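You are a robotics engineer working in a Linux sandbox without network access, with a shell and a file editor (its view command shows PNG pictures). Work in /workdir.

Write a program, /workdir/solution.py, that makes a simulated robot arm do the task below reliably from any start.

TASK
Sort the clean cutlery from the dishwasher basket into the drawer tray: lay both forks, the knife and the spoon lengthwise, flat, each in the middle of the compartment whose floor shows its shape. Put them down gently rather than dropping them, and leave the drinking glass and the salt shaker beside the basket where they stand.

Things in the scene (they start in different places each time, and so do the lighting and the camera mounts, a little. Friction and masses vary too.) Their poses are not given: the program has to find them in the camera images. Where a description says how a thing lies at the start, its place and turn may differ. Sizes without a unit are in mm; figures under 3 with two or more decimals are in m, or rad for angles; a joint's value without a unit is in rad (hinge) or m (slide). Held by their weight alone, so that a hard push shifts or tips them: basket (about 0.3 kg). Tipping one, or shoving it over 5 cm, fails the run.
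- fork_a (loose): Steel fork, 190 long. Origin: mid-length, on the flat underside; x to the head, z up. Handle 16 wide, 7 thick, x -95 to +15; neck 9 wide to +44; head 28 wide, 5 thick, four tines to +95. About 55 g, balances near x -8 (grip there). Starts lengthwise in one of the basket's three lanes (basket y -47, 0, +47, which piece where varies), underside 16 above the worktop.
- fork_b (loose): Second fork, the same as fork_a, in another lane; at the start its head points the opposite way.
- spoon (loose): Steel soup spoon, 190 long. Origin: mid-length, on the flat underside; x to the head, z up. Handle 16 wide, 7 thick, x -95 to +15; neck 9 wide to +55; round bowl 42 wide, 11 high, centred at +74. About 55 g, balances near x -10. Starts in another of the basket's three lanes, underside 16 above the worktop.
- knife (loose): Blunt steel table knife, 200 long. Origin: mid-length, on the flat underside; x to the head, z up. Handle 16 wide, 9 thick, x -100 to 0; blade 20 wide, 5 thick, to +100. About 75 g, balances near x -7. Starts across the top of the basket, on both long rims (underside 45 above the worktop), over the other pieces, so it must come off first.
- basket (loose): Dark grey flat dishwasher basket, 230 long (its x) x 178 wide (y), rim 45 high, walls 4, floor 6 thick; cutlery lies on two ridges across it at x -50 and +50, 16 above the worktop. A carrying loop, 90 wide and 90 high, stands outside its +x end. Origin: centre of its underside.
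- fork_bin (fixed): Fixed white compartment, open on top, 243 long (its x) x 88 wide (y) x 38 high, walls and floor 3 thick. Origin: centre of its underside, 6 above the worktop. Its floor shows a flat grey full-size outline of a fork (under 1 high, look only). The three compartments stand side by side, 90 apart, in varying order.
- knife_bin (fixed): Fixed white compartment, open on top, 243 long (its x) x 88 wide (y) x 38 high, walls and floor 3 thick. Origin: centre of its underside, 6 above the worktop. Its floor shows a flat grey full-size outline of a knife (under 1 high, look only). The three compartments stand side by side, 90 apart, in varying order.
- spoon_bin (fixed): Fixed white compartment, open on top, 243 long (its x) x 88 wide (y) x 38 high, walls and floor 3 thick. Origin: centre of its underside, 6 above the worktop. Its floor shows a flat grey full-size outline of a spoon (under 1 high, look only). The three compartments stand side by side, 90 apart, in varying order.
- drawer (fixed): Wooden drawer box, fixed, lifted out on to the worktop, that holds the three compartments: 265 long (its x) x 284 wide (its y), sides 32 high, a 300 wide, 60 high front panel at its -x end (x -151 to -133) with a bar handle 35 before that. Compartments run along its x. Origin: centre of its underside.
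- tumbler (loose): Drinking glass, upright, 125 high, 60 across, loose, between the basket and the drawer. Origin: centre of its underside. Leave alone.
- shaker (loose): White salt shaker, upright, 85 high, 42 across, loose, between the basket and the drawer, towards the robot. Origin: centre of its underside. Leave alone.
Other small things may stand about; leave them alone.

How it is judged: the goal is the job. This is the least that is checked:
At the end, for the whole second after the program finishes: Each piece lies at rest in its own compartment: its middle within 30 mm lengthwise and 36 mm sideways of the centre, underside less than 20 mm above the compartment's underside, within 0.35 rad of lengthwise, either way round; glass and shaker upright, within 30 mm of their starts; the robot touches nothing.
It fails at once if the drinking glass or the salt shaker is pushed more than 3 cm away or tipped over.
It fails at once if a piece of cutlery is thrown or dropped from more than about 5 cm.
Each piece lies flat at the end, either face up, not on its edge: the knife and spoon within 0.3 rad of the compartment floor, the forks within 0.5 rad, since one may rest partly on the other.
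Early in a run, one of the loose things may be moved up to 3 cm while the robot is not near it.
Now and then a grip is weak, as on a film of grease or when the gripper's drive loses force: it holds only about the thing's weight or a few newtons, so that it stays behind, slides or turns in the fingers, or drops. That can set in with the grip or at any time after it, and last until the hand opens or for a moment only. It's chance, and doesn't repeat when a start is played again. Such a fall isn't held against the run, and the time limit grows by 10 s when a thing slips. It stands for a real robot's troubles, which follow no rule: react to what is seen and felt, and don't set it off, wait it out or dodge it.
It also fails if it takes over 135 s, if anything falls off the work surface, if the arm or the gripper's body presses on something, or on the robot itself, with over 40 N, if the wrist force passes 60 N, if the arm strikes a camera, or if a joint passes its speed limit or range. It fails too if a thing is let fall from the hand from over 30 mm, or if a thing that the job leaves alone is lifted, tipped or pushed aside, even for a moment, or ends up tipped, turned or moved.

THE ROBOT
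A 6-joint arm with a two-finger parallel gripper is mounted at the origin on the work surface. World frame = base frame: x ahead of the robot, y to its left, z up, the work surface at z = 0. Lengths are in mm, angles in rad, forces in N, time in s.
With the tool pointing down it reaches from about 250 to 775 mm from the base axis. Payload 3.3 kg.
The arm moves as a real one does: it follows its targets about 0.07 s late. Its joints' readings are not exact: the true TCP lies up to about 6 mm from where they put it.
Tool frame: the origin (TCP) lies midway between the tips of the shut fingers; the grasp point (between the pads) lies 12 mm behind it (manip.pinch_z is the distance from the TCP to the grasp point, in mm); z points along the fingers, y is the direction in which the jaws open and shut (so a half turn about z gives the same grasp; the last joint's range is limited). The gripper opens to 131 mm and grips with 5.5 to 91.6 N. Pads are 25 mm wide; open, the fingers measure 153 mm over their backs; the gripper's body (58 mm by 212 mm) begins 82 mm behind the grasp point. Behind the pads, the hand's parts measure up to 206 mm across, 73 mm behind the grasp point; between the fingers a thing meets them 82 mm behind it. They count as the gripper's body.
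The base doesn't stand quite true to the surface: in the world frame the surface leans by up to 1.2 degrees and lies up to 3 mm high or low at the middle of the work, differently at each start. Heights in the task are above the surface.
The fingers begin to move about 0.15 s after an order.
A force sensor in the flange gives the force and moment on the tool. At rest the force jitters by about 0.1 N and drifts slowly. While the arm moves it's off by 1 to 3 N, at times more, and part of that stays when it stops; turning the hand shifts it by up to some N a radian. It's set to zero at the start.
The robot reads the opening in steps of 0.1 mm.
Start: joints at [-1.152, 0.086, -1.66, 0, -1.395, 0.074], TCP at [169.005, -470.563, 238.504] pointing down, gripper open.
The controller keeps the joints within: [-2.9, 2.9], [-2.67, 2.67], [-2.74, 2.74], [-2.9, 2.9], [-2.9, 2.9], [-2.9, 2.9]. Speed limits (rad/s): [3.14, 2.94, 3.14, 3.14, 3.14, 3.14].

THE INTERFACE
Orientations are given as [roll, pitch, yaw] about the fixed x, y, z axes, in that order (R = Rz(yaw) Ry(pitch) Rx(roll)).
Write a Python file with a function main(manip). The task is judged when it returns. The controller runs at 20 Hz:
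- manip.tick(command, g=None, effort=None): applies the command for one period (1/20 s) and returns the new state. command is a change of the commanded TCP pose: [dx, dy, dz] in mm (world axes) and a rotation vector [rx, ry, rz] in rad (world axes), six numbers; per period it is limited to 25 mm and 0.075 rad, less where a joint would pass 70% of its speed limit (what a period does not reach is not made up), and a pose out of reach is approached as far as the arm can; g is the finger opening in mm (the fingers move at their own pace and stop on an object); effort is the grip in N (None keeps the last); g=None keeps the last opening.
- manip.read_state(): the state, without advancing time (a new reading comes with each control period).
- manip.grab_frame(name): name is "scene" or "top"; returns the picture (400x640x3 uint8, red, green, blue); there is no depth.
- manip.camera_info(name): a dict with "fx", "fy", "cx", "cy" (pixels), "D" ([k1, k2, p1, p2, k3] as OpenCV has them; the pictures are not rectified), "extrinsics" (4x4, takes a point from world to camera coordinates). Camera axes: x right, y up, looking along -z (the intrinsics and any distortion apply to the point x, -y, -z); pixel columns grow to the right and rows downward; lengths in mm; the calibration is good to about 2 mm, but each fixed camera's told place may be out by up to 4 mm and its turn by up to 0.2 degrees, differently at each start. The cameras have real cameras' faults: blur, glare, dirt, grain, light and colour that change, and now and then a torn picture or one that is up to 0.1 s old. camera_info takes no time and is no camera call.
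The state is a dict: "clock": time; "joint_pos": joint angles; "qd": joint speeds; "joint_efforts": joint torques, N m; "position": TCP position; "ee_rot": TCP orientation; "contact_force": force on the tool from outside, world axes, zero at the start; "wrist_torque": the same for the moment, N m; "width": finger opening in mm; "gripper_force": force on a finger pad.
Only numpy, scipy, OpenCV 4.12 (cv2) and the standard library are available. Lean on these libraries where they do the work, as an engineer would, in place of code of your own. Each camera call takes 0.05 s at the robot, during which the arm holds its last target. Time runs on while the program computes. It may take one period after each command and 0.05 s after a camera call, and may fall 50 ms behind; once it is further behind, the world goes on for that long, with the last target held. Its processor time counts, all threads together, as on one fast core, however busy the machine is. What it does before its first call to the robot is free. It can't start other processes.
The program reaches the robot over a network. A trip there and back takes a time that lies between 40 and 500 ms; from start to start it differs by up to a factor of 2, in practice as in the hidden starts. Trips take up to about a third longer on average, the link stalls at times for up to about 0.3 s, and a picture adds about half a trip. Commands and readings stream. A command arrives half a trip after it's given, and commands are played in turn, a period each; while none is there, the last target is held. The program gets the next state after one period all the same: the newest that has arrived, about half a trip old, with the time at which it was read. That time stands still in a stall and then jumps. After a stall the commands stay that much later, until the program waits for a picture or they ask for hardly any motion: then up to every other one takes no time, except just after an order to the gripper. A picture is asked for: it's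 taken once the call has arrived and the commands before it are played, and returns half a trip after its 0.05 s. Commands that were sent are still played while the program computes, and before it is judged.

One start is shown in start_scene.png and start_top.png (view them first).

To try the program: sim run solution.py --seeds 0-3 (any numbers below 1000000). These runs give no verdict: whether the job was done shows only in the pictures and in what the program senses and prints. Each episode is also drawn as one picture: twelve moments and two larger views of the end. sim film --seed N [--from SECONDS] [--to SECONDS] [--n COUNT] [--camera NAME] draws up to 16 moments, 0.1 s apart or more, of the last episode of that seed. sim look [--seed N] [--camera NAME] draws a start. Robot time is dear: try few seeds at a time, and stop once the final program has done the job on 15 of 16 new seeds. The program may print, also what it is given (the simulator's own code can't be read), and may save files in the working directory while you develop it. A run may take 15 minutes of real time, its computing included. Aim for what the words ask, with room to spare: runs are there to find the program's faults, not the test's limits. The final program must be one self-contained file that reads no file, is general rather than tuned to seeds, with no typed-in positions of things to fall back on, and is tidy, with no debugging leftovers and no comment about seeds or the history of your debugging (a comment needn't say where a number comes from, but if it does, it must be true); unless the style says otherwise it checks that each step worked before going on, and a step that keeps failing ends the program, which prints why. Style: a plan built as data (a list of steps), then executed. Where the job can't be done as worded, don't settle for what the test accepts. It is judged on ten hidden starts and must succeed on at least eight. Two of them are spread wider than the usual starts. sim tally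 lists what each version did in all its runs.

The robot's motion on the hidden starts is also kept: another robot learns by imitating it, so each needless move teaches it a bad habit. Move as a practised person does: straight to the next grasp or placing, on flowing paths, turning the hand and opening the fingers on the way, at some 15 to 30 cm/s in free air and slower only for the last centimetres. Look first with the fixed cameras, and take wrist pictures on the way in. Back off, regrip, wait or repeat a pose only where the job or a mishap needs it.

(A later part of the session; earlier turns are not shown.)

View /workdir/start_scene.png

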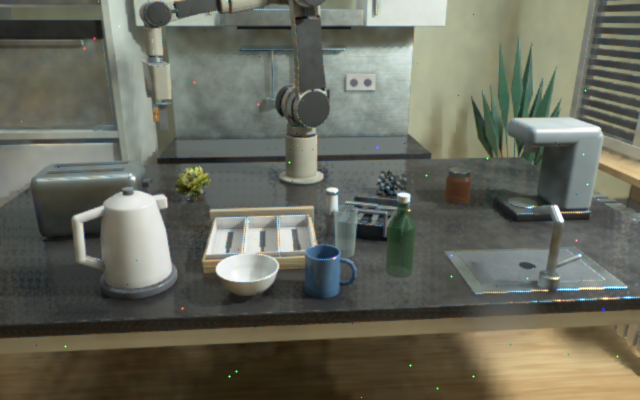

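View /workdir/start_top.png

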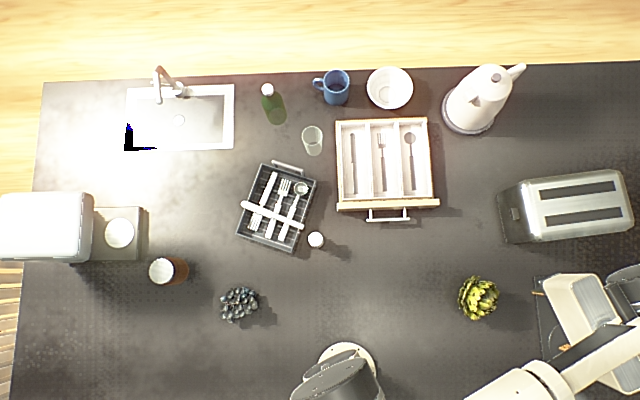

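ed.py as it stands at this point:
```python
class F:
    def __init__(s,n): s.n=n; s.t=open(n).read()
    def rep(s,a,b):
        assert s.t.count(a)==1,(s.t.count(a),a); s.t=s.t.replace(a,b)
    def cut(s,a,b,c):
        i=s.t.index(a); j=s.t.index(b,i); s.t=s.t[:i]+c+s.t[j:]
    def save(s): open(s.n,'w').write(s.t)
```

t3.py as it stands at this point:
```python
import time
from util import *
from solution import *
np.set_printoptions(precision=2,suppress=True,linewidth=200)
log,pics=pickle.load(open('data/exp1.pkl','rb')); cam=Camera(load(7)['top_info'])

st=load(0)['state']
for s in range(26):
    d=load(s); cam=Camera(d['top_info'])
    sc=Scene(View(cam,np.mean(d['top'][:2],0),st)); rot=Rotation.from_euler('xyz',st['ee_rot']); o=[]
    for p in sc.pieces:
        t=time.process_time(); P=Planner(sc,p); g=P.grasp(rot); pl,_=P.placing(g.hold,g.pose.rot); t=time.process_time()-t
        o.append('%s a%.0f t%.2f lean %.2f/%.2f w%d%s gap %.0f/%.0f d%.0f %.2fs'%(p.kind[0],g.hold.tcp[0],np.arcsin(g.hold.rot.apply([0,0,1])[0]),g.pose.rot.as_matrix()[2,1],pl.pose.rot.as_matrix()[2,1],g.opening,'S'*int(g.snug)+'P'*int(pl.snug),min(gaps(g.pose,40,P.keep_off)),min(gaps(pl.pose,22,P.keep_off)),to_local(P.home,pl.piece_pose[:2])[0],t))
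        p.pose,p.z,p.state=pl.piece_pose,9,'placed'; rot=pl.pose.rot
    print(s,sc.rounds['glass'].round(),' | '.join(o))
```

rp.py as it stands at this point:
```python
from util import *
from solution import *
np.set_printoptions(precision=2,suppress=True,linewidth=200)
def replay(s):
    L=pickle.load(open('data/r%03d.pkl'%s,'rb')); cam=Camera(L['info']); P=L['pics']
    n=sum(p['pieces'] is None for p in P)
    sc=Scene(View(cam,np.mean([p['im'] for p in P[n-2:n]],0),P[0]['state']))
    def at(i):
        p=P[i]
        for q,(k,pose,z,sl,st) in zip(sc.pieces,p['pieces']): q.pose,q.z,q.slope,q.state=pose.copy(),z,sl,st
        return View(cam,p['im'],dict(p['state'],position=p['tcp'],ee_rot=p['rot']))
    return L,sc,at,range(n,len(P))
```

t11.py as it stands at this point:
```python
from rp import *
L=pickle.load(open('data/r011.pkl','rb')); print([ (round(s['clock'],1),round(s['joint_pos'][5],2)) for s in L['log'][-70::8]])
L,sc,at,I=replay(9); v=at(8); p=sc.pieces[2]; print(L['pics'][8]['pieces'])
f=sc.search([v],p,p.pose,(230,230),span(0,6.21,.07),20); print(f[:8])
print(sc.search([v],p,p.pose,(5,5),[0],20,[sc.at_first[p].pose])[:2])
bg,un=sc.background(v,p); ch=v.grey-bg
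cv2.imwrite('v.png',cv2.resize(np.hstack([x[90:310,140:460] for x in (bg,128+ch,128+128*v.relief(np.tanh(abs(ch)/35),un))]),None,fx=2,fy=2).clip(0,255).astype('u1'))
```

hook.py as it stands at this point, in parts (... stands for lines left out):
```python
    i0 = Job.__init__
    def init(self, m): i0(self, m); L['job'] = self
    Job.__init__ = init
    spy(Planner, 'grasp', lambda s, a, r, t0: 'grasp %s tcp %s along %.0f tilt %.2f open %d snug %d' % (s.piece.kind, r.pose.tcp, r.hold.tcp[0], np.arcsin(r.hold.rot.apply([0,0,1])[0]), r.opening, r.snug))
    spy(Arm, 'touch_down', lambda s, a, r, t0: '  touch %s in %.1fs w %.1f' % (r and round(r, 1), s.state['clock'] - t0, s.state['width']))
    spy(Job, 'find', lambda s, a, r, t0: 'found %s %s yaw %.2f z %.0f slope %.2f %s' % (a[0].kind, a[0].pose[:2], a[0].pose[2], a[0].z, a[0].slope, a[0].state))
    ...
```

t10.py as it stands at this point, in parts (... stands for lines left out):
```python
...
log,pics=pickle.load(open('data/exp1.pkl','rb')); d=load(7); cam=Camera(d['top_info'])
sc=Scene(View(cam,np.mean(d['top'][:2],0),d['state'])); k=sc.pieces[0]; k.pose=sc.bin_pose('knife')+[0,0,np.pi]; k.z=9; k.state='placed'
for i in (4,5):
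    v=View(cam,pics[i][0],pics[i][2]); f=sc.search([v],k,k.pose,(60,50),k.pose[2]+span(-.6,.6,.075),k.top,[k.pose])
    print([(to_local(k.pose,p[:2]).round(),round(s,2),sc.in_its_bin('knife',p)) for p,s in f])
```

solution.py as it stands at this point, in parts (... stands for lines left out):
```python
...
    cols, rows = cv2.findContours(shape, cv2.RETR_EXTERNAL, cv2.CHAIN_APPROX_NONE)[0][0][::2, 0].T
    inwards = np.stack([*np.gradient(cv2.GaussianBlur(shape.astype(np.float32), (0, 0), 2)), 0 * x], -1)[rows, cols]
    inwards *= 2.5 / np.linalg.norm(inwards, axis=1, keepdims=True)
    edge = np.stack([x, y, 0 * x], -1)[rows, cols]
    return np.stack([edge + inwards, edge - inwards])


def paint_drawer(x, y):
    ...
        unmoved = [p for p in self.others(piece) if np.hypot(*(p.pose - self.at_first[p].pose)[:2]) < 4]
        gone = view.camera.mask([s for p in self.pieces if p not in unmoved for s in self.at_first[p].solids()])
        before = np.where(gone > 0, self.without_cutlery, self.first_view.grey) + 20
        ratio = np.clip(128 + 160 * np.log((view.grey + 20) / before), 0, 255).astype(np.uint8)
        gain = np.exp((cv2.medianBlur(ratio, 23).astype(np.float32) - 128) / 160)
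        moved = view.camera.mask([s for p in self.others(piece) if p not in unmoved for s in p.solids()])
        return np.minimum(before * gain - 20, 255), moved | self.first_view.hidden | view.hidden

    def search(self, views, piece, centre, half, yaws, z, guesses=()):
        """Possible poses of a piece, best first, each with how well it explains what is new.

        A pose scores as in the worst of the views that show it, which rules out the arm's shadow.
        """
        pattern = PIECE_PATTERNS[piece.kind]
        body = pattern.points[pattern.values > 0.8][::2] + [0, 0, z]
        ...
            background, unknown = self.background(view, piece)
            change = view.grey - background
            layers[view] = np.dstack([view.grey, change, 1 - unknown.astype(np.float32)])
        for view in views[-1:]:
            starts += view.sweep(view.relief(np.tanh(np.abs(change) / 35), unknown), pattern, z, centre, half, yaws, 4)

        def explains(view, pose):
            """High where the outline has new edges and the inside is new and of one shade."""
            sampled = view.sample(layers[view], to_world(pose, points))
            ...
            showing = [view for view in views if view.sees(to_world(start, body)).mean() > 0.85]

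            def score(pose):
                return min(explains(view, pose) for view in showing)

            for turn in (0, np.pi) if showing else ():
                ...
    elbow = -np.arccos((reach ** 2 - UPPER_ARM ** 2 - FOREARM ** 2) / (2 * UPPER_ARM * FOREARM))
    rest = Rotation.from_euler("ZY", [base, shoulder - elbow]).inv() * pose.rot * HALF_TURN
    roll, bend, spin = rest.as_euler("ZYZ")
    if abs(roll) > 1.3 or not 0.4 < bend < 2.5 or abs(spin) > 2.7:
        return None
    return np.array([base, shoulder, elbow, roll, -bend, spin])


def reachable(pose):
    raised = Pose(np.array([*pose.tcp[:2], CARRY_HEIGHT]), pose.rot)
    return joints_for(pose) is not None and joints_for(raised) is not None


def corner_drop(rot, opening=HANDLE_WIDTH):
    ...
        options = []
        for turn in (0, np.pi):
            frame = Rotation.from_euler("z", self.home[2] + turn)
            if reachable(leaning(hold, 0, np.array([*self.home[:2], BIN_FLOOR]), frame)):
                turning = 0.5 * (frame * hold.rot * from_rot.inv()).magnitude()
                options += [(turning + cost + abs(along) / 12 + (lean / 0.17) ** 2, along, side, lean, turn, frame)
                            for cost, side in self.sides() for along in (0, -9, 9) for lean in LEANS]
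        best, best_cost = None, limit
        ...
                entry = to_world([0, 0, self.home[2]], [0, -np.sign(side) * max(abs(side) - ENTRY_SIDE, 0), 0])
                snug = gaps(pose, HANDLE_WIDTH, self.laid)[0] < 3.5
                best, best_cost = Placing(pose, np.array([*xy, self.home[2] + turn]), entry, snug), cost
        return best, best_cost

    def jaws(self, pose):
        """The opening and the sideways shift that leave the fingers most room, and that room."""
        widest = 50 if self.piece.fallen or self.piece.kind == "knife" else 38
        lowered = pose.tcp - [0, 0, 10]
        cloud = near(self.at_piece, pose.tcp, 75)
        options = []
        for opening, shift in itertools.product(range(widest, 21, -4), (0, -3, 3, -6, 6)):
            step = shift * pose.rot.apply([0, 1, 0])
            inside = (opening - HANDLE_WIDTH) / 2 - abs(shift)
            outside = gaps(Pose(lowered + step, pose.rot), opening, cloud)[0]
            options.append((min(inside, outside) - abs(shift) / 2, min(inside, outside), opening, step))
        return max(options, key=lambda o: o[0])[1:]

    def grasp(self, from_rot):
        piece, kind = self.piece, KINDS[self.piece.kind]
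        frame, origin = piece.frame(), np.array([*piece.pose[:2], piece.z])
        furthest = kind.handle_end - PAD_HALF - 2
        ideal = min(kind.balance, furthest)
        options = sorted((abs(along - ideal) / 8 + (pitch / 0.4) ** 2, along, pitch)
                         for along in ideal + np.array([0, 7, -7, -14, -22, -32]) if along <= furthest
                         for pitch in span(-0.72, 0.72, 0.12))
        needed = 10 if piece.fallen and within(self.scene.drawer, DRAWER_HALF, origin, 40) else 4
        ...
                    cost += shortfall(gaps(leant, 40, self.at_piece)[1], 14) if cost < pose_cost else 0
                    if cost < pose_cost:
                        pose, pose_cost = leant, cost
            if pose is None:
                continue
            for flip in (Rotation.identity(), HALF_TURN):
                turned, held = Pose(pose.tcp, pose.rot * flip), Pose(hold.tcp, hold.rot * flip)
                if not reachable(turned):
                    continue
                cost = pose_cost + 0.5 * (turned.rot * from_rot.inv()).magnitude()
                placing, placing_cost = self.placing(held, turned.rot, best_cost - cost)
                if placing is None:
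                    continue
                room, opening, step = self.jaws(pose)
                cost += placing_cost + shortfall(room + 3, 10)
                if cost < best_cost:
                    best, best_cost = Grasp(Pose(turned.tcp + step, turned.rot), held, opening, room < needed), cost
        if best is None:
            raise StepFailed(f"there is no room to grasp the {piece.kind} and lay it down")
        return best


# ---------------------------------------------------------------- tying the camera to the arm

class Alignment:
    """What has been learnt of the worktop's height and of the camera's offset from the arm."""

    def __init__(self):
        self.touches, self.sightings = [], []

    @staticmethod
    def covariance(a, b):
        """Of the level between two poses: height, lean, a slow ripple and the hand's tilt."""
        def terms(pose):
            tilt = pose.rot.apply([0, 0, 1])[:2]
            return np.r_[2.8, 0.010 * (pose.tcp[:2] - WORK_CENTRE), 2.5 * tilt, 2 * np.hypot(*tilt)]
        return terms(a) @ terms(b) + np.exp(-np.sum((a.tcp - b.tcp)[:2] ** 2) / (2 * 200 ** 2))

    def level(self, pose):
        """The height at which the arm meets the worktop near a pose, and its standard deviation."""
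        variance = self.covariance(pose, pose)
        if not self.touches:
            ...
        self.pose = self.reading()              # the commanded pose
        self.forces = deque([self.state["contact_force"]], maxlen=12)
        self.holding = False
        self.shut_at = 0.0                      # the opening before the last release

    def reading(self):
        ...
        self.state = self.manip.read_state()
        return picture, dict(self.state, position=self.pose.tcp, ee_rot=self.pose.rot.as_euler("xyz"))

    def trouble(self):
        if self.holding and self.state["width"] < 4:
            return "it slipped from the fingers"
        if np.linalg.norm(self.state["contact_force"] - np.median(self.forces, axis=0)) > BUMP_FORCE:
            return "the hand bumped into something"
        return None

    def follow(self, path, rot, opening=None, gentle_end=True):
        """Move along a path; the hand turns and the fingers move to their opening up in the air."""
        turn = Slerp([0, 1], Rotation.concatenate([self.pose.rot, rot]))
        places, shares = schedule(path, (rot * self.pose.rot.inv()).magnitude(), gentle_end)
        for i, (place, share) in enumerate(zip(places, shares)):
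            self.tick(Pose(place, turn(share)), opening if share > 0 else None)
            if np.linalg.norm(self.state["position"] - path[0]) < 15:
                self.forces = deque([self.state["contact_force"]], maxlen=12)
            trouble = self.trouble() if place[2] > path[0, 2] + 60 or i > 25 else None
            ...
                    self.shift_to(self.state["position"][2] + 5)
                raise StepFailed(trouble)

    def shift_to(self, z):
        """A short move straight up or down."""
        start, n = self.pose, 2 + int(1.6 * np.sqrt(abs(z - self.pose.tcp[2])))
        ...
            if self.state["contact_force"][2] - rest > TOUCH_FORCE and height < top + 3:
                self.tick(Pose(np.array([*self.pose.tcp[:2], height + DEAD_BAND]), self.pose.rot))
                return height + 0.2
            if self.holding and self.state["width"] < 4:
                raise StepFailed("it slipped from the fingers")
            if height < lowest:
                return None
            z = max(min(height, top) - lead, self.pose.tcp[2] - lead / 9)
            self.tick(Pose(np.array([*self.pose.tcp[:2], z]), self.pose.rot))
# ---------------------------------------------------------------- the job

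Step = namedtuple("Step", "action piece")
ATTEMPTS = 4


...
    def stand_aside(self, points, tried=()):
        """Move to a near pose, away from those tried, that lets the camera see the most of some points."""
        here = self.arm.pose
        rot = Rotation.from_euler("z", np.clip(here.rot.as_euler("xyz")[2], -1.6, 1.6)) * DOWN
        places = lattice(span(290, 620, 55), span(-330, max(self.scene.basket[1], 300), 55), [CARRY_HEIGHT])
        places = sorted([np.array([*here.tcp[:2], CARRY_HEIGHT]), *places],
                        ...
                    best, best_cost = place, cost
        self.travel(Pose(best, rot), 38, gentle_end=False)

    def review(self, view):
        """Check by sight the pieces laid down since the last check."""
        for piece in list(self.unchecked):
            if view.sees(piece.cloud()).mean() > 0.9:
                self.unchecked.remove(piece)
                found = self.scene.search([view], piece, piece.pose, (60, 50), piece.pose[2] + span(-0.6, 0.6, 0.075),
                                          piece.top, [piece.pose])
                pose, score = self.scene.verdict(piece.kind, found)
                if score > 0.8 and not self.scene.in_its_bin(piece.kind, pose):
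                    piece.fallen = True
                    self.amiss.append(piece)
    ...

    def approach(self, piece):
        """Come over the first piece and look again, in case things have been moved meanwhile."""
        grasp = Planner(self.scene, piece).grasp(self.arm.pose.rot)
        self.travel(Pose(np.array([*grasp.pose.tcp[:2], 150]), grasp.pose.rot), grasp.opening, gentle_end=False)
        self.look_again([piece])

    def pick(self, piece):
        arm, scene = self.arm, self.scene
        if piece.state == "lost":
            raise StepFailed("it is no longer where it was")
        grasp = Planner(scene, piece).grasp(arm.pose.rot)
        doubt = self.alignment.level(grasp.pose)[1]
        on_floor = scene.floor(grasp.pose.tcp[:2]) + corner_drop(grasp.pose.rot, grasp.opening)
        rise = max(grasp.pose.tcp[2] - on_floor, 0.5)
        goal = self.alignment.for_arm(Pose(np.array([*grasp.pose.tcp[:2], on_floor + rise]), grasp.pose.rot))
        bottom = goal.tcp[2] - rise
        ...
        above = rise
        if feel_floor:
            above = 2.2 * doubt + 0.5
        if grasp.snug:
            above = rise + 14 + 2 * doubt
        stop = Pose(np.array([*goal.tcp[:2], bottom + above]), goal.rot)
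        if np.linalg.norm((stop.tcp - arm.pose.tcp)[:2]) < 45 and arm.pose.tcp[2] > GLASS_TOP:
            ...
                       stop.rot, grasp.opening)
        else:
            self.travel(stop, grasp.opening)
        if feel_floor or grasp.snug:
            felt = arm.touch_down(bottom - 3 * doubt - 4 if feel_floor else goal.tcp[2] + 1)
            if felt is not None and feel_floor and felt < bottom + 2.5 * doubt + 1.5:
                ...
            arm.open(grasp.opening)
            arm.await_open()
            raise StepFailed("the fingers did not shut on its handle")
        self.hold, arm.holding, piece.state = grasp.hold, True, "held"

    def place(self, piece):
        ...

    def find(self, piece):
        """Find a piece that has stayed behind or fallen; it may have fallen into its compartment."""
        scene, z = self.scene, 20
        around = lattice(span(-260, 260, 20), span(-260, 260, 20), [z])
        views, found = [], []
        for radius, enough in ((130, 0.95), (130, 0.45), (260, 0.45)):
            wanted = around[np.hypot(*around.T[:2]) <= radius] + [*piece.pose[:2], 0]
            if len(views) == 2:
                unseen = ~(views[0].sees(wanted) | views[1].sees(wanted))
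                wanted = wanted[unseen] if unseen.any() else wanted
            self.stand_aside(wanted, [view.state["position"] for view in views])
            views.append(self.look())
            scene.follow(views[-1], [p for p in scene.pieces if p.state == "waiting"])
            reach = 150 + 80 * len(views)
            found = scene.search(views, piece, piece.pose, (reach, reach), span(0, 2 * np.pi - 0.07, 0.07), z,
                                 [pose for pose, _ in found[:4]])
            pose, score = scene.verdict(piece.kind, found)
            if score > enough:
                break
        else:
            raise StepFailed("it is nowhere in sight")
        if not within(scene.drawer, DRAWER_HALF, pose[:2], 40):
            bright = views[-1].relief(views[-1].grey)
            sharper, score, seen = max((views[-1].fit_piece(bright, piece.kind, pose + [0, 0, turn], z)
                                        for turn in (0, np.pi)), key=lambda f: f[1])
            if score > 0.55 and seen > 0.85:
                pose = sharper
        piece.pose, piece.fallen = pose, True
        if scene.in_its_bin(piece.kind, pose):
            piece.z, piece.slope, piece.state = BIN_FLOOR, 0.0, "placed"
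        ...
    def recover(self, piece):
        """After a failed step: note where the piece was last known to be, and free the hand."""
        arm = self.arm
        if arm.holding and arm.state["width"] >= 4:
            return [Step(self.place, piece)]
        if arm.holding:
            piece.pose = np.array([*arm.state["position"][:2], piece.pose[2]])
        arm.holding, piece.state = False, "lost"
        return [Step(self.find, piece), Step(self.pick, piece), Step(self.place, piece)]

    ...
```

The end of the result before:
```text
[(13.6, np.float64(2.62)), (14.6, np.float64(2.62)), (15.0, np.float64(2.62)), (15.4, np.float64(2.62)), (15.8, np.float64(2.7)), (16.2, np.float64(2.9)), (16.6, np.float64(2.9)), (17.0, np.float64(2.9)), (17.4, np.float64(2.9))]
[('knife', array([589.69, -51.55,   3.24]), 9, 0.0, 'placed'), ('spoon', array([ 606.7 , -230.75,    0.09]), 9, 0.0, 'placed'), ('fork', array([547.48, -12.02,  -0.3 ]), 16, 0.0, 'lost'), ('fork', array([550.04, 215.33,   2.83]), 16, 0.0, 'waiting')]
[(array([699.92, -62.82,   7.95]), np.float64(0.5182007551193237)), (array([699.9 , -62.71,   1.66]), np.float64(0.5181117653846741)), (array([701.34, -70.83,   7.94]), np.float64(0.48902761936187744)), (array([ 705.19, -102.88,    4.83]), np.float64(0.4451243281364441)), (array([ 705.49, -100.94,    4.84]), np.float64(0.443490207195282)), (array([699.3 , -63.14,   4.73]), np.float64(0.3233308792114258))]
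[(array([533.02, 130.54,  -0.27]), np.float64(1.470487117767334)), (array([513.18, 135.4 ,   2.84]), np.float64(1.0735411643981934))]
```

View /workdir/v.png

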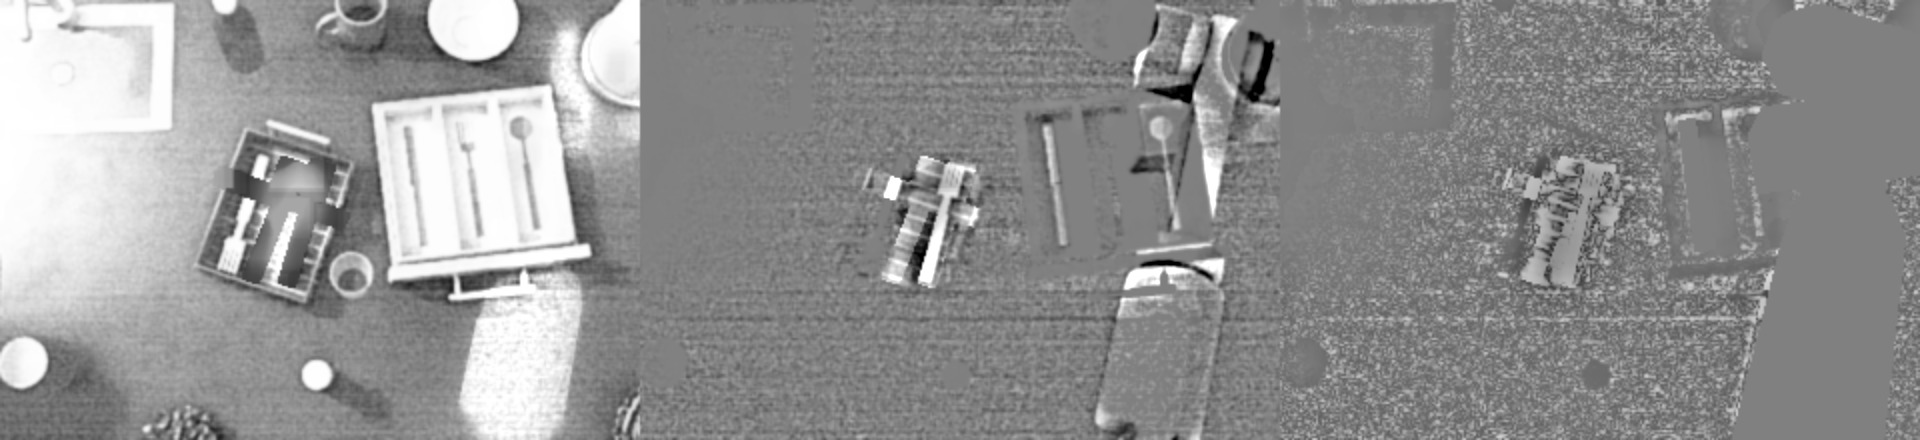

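```bash
cd /workdir; python3 - <<'E'
from ed import F
f=F('part1.py')
f.rep('''    edge = np.stack([x, y, 0 * x], -1)[rows, cols]
    return np.stack([edge + inwards, edge - inwards])''','''    edge = np.stack([x, y, 0 * x], -1)[rows, cols]
    counts = np.where(np.abs(inwards[:, 0]) > 1.7, 4, 1)        # the short ends count for more
    return np.stack([edge + inwards, edge - inwards]).repeat(counts, axis=1)''')
f.save()
f=F('part2.py')
f.rep('''        ratio = np.clip(128 + 160 * np.log((view.grey + 20) / before), 0, 255).astype(np.uint8)
        gain = np.exp((cv2.medianBlur(ratio, 23).astype(np.float32) - 128) / 160)
''','''        ratio = np.clip(128 + 160 * np.log((view.grey + 20) / before), 0, 255).astype(np.uint8)
        ratio = np.where(gone > 0, np.median(ratio, axis=1, keepdims=True).astype(np.uint8), ratio)
        gain = np.exp((cv2.medianBlur(ratio, 23).astype(np.float32) - 128) / 160)
''')
f.rep('''        A pose scores as in the worst of the views that show it, which rules out the arm's shadow.
''','''        The arm's shadow can pass for a piece, so a pose scores as in the worst of the views
        that show it, and is marked down if there is only one.
''')
f.cut("        for view in views[-1:]:","        def explains",'''        others = view.camera.mask([s for p in self.others(piece) for s in p.solids()])
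        for layer in (view.relief(np.tanh(np.abs(change) / 60), unknown), view.relief(view.grey, others)):
            starts += view.sweep(layer, pattern, z, centre, half, yaws, count)

''')
f.rep("yaws, z, guesses=()):","yaws, z, guesses, count):")
f.rep("return min(explains(view, pose) for view in showing)","return min(explains(view, pose) for view in showing) - 0.45 * (len(showing) == 1)")
f.rep("piece.top, [piece.pose])","piece.top, [piece.pose], 1)")
f.rep("if score > 0.8 and not","if score > 0.35 and not")
f.cut("        scene, z = self.scene, 20","        if not within(scene.drawer, DRAWER_HALF, pose[:2], 40):",'''        scene, z = self.scene, 20
        around = lattice(span(-130, 130, 20), span(-130, 130, 20), [z])
        around = around[np.hypot(*around.T[:2]) <= 130] + [*piece.pose[:2], 0]
        everywhere = lattice(span(330, 750, 20), span(scene.drawer[1] - 180, scene.basket[1] + 160, 20), [z])
        views, found = [], []
        for attempt in range(4):
            wanted = around
            if attempt >= 2:
                times_seen = sum(view.sees(everywhere) for view in views)
                wanted = everywhere[times_seen <= max(times_seen.min(), 1)]
            self.stand_aside(wanted, [view.state["position"] for view in views])
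            views.append(self.look())
            scene.follow(views[-1], [p for p in scene.pieces if p.state == "waiting"])
            centre, half = (everywhere.mean(0), np.ptp(everywhere, axis=0)[:2] / 2) if attempt else (piece.pose, (200, 200))
            found = scene.search(views, piece, centre, half, span(0, 2 * np.pi - 0.08, 0.08), z,
                                 [pose for pose, _ in found[:3]], 4)
            pose, score = scene.verdict(piece.kind, found)
            if score > 0.45:
                break
        else:
            raise StepFailed("it is nowhere in sight")
''')
f.rep("                pose = sharper\n        piece.pose, piece.fallen = pose, True","                pose = sharper\n        piece.pose, piece.fallen = np.array([*pose[:2], wrap(pose[2])]), True")

# turning the hand
f.rep('''def reachable(pose):
    raised = Pose(np.array([*pose.tcp[:2], CARRY_HEIGHT]), pose.rot)
    return joints_for(pose) is not None and joints_for(raised) is not None
''','''def heading(rot):
    x, y, _ = rot.as_matrix()[:, 0]
    return np.arctan2(y, x)


def turning_cost(from_rot, to_rot):
    """Ruled out if the short way round would pass through the last joint's stop."""
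    if abs(heading(to_rot)) > 2.4 or abs(heading(to_rot) - heading(from_rot)) > 2.9:
        return np.inf
    return 0.5 * (to_rot * from_rot.inv()).magnitude()


def reachable(pose):
    raised = Pose(np.array([*pose.tcp[:2], CARRY_HEIGHT]), pose.rot)
    return joints_for(pose) is not None and joints_for(raised) is not None
''')
f.rep("abs(spin) > 2.7","abs(spin) > 2.65")
f.rep('''            if reachable(leaning(hold, 0, np.array([*self.home[:2], BIN_FLOOR]), frame)):
                turning = 0.5 * (frame * hold.rot * from_rot.inv()).magnitude()
''','''            turning = turning_cost(from_rot, frame * hold.rot)
            if turning < limit and reachable(leaning(hold, 0, np.array([*self.home[:2], BIN_FLOOR]), frame)):
''')
f.rep('''                if not reachable(turned):
                    continue
                cost = pose_cost + 0.5 * (turned.rot * from_rot.inv()).magnitude()
''','''                cost = pose_cost + turning_cost(from_rot, turned.rot)
                if cost >= best_cost or not reachable(turned):
                    continue
''')
f.rep('np.clip(here.rot.as_euler("xyz")[2], -1.6, 1.6)','np.clip(heading(here.rot), -1.2, 1.2)')

# jaws
f.cut("    def jaws(self, pose):","    def grasp(self",'''    def jaws(self, pose):
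        """The room left to the fingers, with the opening and sideways step that give the most."""
        widest = 50 if self.piece.fallen or self.piece.kind == "knife" else 38
        deepest = max(pose.tcp[2] - 10, 0)
        local = (near(self.at_piece, pose.tcp, 75) - [*pose.tcp[:2], deepest]) @ pose.rot.as_matrix()
        across = local[(np.abs(local[:, 0]) < PAD_HALF + 4) & (local[:, 2] < 0), 1]
        low = max(across[across < 0], default=-np.inf) + FINGER_THICK
        high = min(across[across >= 0], default=np.inf) - FINGER_THICK
        half = HANDLE_WIDTH / 2
        faces = np.clip([(low - half) / 2, (high + half) / 2], -widest / 2, widest / 2)
        room = min(-faces[0], faces[1]) - half
        faces = np.clip(faces, -half - max(room, 0) - 6, half + max(room, 0) + 6)
        return room, faces[1] - faces[0], faces.mean() * pose.rot.apply([0, 1, 0])

''')
f.rep("                cost += placing_cost + shortfall(room + 3, 10)\n","                cost += placing_cost + shortfall(room, 7)\n")
f.rep('''                room, opening, step = self.jaws(pose)
''','')
f.rep('''            if pose is None:
                continue
''','''            if pose is None:
                continue
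            room, opening, step = self.jaws(pose)
            pose_cost += shortfall(room, 7)
''')
f.rep("                cost += placing_cost + shortfall(room, 7)\n","                cost += placing_cost\n")
f.rep("np.array([0, 7, -7, -14, -22, -32])","np.array([0, 7, -7, -14, -22, -32] + [14, 22, -42] * piece.fallen)")
f.rep('''        if best is None:
            raise StepFailed(f"there is no room to grasp the {piece.kind} and lay it down")
        return best
''','''        return best

    def drag(self, from_rot):
        """A pose for the shut fingers on top of the piece, and a step that pulls it into the open."""
        piece = self.piece
        best, best_cost = None, np.inf
        for side, shift, flip in itertools.product((-1, 1), (0, 4, 8, 12), (0, np.pi)):
            rot = Rotation.from_euler("z", piece.pose[2] + flip) * DOWN
            top = piece.top + KINDS[piece.kind].balance * np.tan(piece.slope)
            start, end = (Pose(to_world(piece.pose, [KINDS[piece.kind].balance, side * d, top]), rot)
                          for d in (shift, shift + DRAG))
            cost = shift / 8 + turning_cost(from_rot, rot) + (0 if reachable(start) else np.inf)
            tall = self.at_piece[self.at_piece[:, 2] > top + 3]
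            for pose in (start, end):
                cost += shortfall(min(gaps(pose, 0, tall)), 6) + shortfall(min(gaps(pose, 0, self.keep_off)), 18)
            cost -= min(gaps(Pose(end.tcp - [0, 0, 10], rot), 0, self.at_piece)[0], 20) / 4
            if cost < best_cost:
                best, best_cost = (start, end.tcp - start.tcp), cost
        if best is None:
            raise StepFailed("there is no room to grasp it and lay it down")
        return best
''')
f.rep("LEANS = ","DRAG = 16               # how far a piece is pulled from a wall to make room for a finger\nLEANS = ")
f.rep('''    def grasp(self, from_rot):
''','''    def grasp(self, from_rot):
        """The cheapest grasp that also allows a placing, or None."""
''')
f.rep('''        grasp = Planner(self.scene, piece).grasp(self.arm.pose.rot)
        self.travel(''','''        grasp = Planner(self.scene, piece).grasp(self.arm.pose.rot)
        if grasp is None:
            raise StepFailed("there is no room to grasp it and lay it down")
        self.travel(''')
f.rep('''        grasp = Planner(scene, piece).grasp(arm.pose.rot)
''','''        planner = Planner(scene, piece)
        grasp = planner.grasp(arm.pose.rot)
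        if grasp is None:
            self.pull_clear(*planner.drag(arm.pose.rot))
            raise StepFailed("it lay too close to something and had to be pulled clear")
''')
f.rep('''    def review(self, view):''','''    def pull_clear(self, start, step):
        """Slide a piece sideways under the shut fingertips."""
        doubt = self.alignment.level(start)[1]
        goal = self.alignment.for_arm(start)
        self.travel(Pose(goal.tcp + [0, 0, 2.2 * doubt + 8], goal.rot), 0)
        felt = self.arm.touch_down(goal.tcp[2] - 3 * doubt - 8)
        if felt is not None:
            pressed = np.array([*goal.tcp[:2], felt - DEAD_BAND])
            self.arm.shift_to(pressed[2])
            for share in smoothstep(span(0, 1, 0.06)):
                self.arm.tick(Pose(pressed + share * step, goal.rot))

    def review(self, view):''')
f.rep("grasp.pose.tcp[2] - on_floor, 0.5)","grasp.pose.tcp[2] - on_floor, 1.0)")
f.rep('''        if grasp.snug:
            above = rise + 14''','''        snug = grasp.snug or (feel_floor and not self.alignment.sightings)
        if snug:
            above = rise + 10''')
f.rep("if feel_floor or grasp.snug:","if feel_floor or snug:")

# motion watch
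f.cut("    def trouble(self):","    def follow(self, path",'''    def slipped(self):
        if self.holding and self.state["width"] < 4:
            self.slipped_at = self.state["position"]
            return True
        return False

''')
f.cut("            if np.linalg.norm(self.state[\"position\"] - path[0]) < 15:","    def shift_to",'''            position, force = self.state["position"], self.state["contact_force"]
            if np.linalg.norm(position - path[0]) < 15:
                self.forces = deque([force], maxlen=12)
            if place[2] > min(path[0, 2] + 60, GLASS_TOP) and self.slipped():
                for at in i + np.cumsum(np.linspace(1, 0, 8)[1:-1]):
                    now = [np.interp(at, range(len(shares)), c) for c in (*places.T, shares)]
                    self.tick(Pose(np.array(now[:3]), turn(now[3])))
                raise StepFailed("it slipped from the fingers")
            if np.linalg.norm(force - np.median(self.forces, axis=0)) > BUMP_FORCE:
                self.shift_to(max(position[2], place[2]) + 5)
                raise StepFailed("the hand bumped into something")
            if np.linalg.norm(path - position, axis=1).min() > 25:
                self.wait(lambda: False, 1.2)
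                self.pose = self.reading()
                raise StepFailed("the arm did not follow its path")

''')
f.rep('''            if self.holding and self.state["width"] < 4:
                raise''','''            if self.slipped():
                raise''')
f.rep("        self.shut_at = 0.0 ","        self.slipped_at = None\n        self.shut_at = 0.0 ")
f.rep('''        if arm.holding and arm.state["width"] >= 4:
            return [Step(self.place, piece)]
        if arm.holding:
            piece.pose = np.array([*arm.state["position"][:2], piece.pose[2]])
        arm.holding, piece.state = False, "lost"''','''        if arm.holding and not arm.slipped():
            return [Step(self.place, piece)]
        if arm.holding:
            piece.pose = np.array([*arm.slipped_at[:2], piece.pose[2]])
        arm.holding, piece.state = False, "lost"''')
f.rep('''        if self.holding and self.state["width"] < 4:
            self.slipped_at = self.state["position"]
            return True
        return False
''','''        if self.holding and self.state["width"] < 4 and self.slipped_at is None:
            self.slipped_at = self.state["position"]
        return self.holding and self.slipped_at is not None
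''')
f.rep('self.hold, arm.holding, piece.state = grasp.hold, True, "held"','arm.holding, arm.slipped_at = True, None\n        self.hold, piece.state = grasp.hold, "held"')
f.rep("ATTEMPTS = 4","ATTEMPTS = 5")
f.save()
E
sed -i "s/lambda s, a, r, t0: 'grasp %s/lambda s, a, r, t0: 'no grasp' if r is None else 'grasp %s/" hook.py
cat part1.py part2.py > solution.py; OMP_NUM_THREADS=1 python3 t3.py | sed 's/t-\?0.00 //g; s/lean -\?0.00\/-\?0.00 //g' | sed 's/gap //g'
cat > t11.py <<'E'
from rp import *
import time
for s,i,k in ((9,8,2),(10,4,0),(10,6,0),(10,8,0),(1,4,0)):
    L,sc,at,I=replay(s); v=at(i); p=sc.pieces[k]; t=time.process_time()
    f=sc.search([v],p,p.pose,(200,200),span(0,6.2,.08),20,[],4); print(s,i,time.process_time()-t,[(a,round(b,2)) for a,b in f[:4]])
    p.pose=f[0][0]; p.fallen=True; sc.settle(p,v.camera,20); P=Planner(sc,p); t=time.process_time(); g=P.grasp(DOWN); print('   ',to_local(sc.drawer,p.pose[:2]),p.z,g and (g.hold.tcp,g.opening,g.snug),time.process_time()-t)
    if g is None: print(P.drag(DOWN))
E
python3 t11.py; sed -i 's/k.top,\[k.pose\])/k.top,[k.pose],1)/' t10.py; python3 t10.py
```

```text
0 [593. 142.] k a-14 w50 144/181 d0 0.02s | s a-10 w35 94/18 d0 0.01s | f a-8 w36 133/108 d0 0.01s | f a-8 w36 158/76 d-0 0.01s
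1 [546. 120.] k a-14 w50 107/59 d0 0.01s | s a-10 w35 143/116 d0 0.01s | f a-8 w35 50/219 d-0 0.01s | f a-8 w38 98/192 d0 0.01s
2 [574.  94.] k a-14 w50 78/157 d0 0.02s | s a-10 w34 78/66 d0 0.01s | f a-3 t0.36 lean 0.09/-0.00 w35 20/22 d9 0.15s | f a-16 t-0.60 w38 20/21 d9 0.23s
3 [569. 111.] k a-14 w50 93/175 d0 0.02s | s a-10 w35 45/85 d0 0.01s | f a-9 t-0.12 lean -0.00/-0.09 w36 17/16 d0 0.12s | f a-16 t-0.60 lean 0.00/-0.09 w35 77/17 d9 0.33s
4 [685. 242.] k a-14 w50 31/164 d0 0.02s | s a-10 w35 125/151 d0 0.01s | f a-8 w35 90/208 d0 0.01s | f a-8 w38 100/200 d-0 0.01s
5 [663. 158.] k a-14 w50 66/196 d0 0.01s | s a-10 w36 103/144 d0 0.01s | f a-8 w36 101/110 d0 0.01s | f a-8 w35 110/90 d0 0.01s
6 [577. 109.] k a-14 w50 93/71 d0 0.01s | s a-10 w35 92/156 d0 0.01s | f a-6 t0.24 lean 0.27/-0.00 w32 23/19 d0 0.13s | f a-14 t-0.48 w38 39/17 d-0 0.10s
7 [563. 148.] k a-14 w50 181/25 d0 0.02s | s a-10 w36 116/105 d0 0.01s | f a-8 w36 70/204 d0 0.01s | f a-8 w36 163/175 d-0 0.01s
8 [496.  82.] k a-14 w50 208/182 d0 0.01s | s a-10 w35 218/92 d0 0.01s | f a-8 w35 143/59 d0 0.01s | f a-8 w38 176/38 d-0 0.01s
9 [439.  53.] k a-14 w50 71/97 d0 0.03s | s a-10 lean 0.09/0.00 w35 17/188 d0 0.02s | f a-10 t-0.24 w36 22/142 d0 0.02s | f a-8 w35 59/118 d-0 0.01s
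10 [705. -10.] k a-14 w50 112/103 d0 0.03s | s a-10 w34 118/38 d0 0.01s | f a-8 w35 86/175 d0 0.01s | f a-8 w38 86/157 d-0 0.01s
11 [519.  60.] k a-14 w50 83/207 d0 0.02s | s a-8 t0.24 w35 19/130 d0 0.03s | f a-8 w36 22/47 d0 0.01s | f a-8 w36 69/38 d-0 0.01s
12 [524.  69.] k a-11 t0.36 lean -0.00/-0.27 w50 176/17 d9 0.42s | s a-10 w35 193/65 d0 0.01s | f a-8 w36 129/171 d0 0.01s | f a-8 w38 181/139 d-0 0.01s
13 [712.  53.] k a-14 w50 56/105 d0 0.04s | s a-10 w35 30/85 d0 0.02s | f a-8 w36 24/205 d-0 0.02s | f a-8 w36 66/169 d0 0.02s
14 [721. 156.] k a-14 w50 59/206 d0 0.01s | s a-10 w34 158/112 d0 0.01s | f a-8 w35 141/150 d0 0.01s | f a-8 w38 137/140 d-0 0.01s
15 [683. 134.] k a-14 w50 48/65 d0 0.02s | s a-10 w35 28/192 d0 0.01s | f a-8 w36 48/135 d-0 0.01s | f a-8 w35 96/122 d0 0.01s
16 [630. 112.] k a-14 w50 94/97 d0 0.01s | s a-10 w35 134/189 d0 0.01s | f a-8 w35 120/59 d0 0.01s | f a-8 w38 111/34 d-0 0.01s
17 [609. 101.] k a-14 w50 81/92 d0 0.03s | s a-10 w34 19/17 d0 0.01s | f a-8 w38 30/195 d-0 0.01s | f a-8 w35 85/162 d0 0.01s
18 [678. 184.] k a-14 w50 75/140 d0 0.02s | s a-10 w34 31/73 d0 0.01s | f a-8 w38 62/244 d-0 0.01s | f a-8 w36 103/213 d0 0.01s
19 [650.  78.] k a-14 w50 84/113 d0 0.01s | s a-10 w34 112/146 d0 0.01s | f a-8 w36 101/79 d-0 0.01s | f a-8 w38 119/87 d0 0.01s
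20 [588. 125.] k a-14 w49 113/59 d0 0.02s | s a-10 w35 99/149 d0 0.01s | f a-8 w35 24/255 d0 0.01s | f a-8 w38 55/223 d-0 0.01s
21 [620. 132.] k a-14 w50 116/102 d0 0.02s | s a-10 w35 70/283 d0 0.01s | f a-8 w36 25/208 d-0 0.01s | f a-8 w36 114/177 d0 0.01s
22 [615.  50.] k a-14 w50 86/136 d0 0.02s | s a-4 t0.48 lean 0.09/0.00 w34 15/242 d0 0.06s | f a-8 w36 28/79 d0 0.01s | f a-8 w36 73/44 d-0 0.01s
23 [720. -18.] k a-14 w50 141/131 d0 0.02s | s a-10 w35 65/73 d0 0.01s | f a-8 w37 103/152 d-0 0.01s | f a-8 w36 122/168 d0 0.01s
24 [544. 128.] k a-14 w50 141/48 d0 0.02s | s a-10 w36 100/184 d0 0.01s | f a-8 w36 72/113 d0 0.01s | f a-8 w36 131/92 d-0 0.01s
25 [524. 129.] k a-14 w50 132/241 d0 0.01s | s a-10 w35 122/73 d0 0.01s | f a-8 w34 33/171 d0 0.01s | f a-8 w38 79/135 d-0 0.01s
9 8 0.3632585530000001 [(array([533.11, 130.67,   6.02]), np.float64(1.03)), (array([533.11, 130.67,   6.02]), np.float64(1.03)), (array([534.43, 129.83,   9.23]), np.float64(0.68)), (array([534.43, 129.83,   9.23]), np.float64(0.68))]
    [-39.3 276.7] 16.0 (array([-10.45,   0.  ,   1.76]), np.float64(46.04290331427823), np.False_) 0.018603974000000134
10 4 0.3668201560000002 [(array([499.  , -51.96,   9.28]), np.float64(0.62)), (array([498.72, -51.89,   3.  ]), np.float64(0.62)), (array([498.88, -51.81,   9.27]), np.float64(0.62)), (array([499.78, -52.79,   6.15]), np.float64(0.57))]
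    [ 2.13 65.41] 9.0 None 0.13894062899999993
(Pose(tcp=array([507.32, -49.39,  17.  ]), rot=Rotation.from_matrix(array([[ 0.99, -0.15, -0.  ],
                            [-0.15, -0.99, -0.  ],
                            [-0.  ,  0.  , -1.  ]]))), array([ 2.32, 15.83,  0.  ]))
10 6 0.3754768460000002 [(array([498.75, -58.32,   9.34]), np.float64(0.81)), (array([498.75, -58.3 ,   3.06]), np.float64(0.81)), (array([498.73, -58.3 ,   9.34]), np.float64(0.81)), (array([498.87, -58.27,   3.06]), np.float64(0.81))]
    [ 2.13 59.01] 9.0 None 0.1294267850000006
(Pose(tcp=array([507.19, -51.33,  17.  ]), rot=Rotation.from_matrix(array([[ 1.  , -0.08, -0.  ],
                            [-0.08, -1.  , -0.  ],
                            [-0.  ,  0.  , -1.  ]]))), array([ 1.32, 15.95,  0.  ]))
10 8 0.38336799399999943 [(array([498.58, -59.98,   9.37]), np.float64(0.87)), (array([498.5 , -59.99,   3.08]), np.float64(0.87)), (array([498.69, -59.98,   3.08]), np.float64(0.87)), (array([498.6 , -59.96,   9.37]), np.float64(0.87))]
    [ 2.02 57.33] 9.0 None 0.14122333599999948
(Pose(tcp=array([507.07, -48.82,  17.  ]), rot=Rotation.from_matrix(array([[ 1.  , -0.06, -0.  ],
                            [-0.06, -1.  , -0.  ],
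                            [ 0.  ,  0.  , -1.  ]]))), array([ 0.93, 15.97,  0.  ]))
1 4 0.3469646699999993 [(array([454.43, 332.55,   2.11]), np.float64(0.76)), (array([454.41, 332.46,   2.11]), np.float64(0.76)), (array([454.44, 332.47,   8.39]), np.float64(0.76)), (array([454.44, 332.47,   8.39]), np.float64(0.76))]
    [-173.08  453.57] 45.0 (array([-14.5,   0. ,  -1. ]), np.float64(50.0), np.False_) 0.018087206999999772
[(array([19.,  2.]), np.float64(0.48), True), (array([20.,  4.]), np.float64(0.43), True), (array([22.,  0.]), np.float64(0.4), False), (array([23., -3.]), np.float64(0.35), False), (array([  3., -37.]), np.float64(-0.02), False), (array([  3., -35.]), np.float64(-0.03), True)]
[(array([29.,  1.]), np.float64(0.47), False), (array([24.,  1.]), np.float64(0.46), False), (array([25.,  4.]), np.float64(0.43), False), (array([29.,  4.]), np.float64(0.42), False), (array([ 22., -37.]), np.float64(0.19), False), (array([ 25., -35.]), np.float64(0.12), False)]
```

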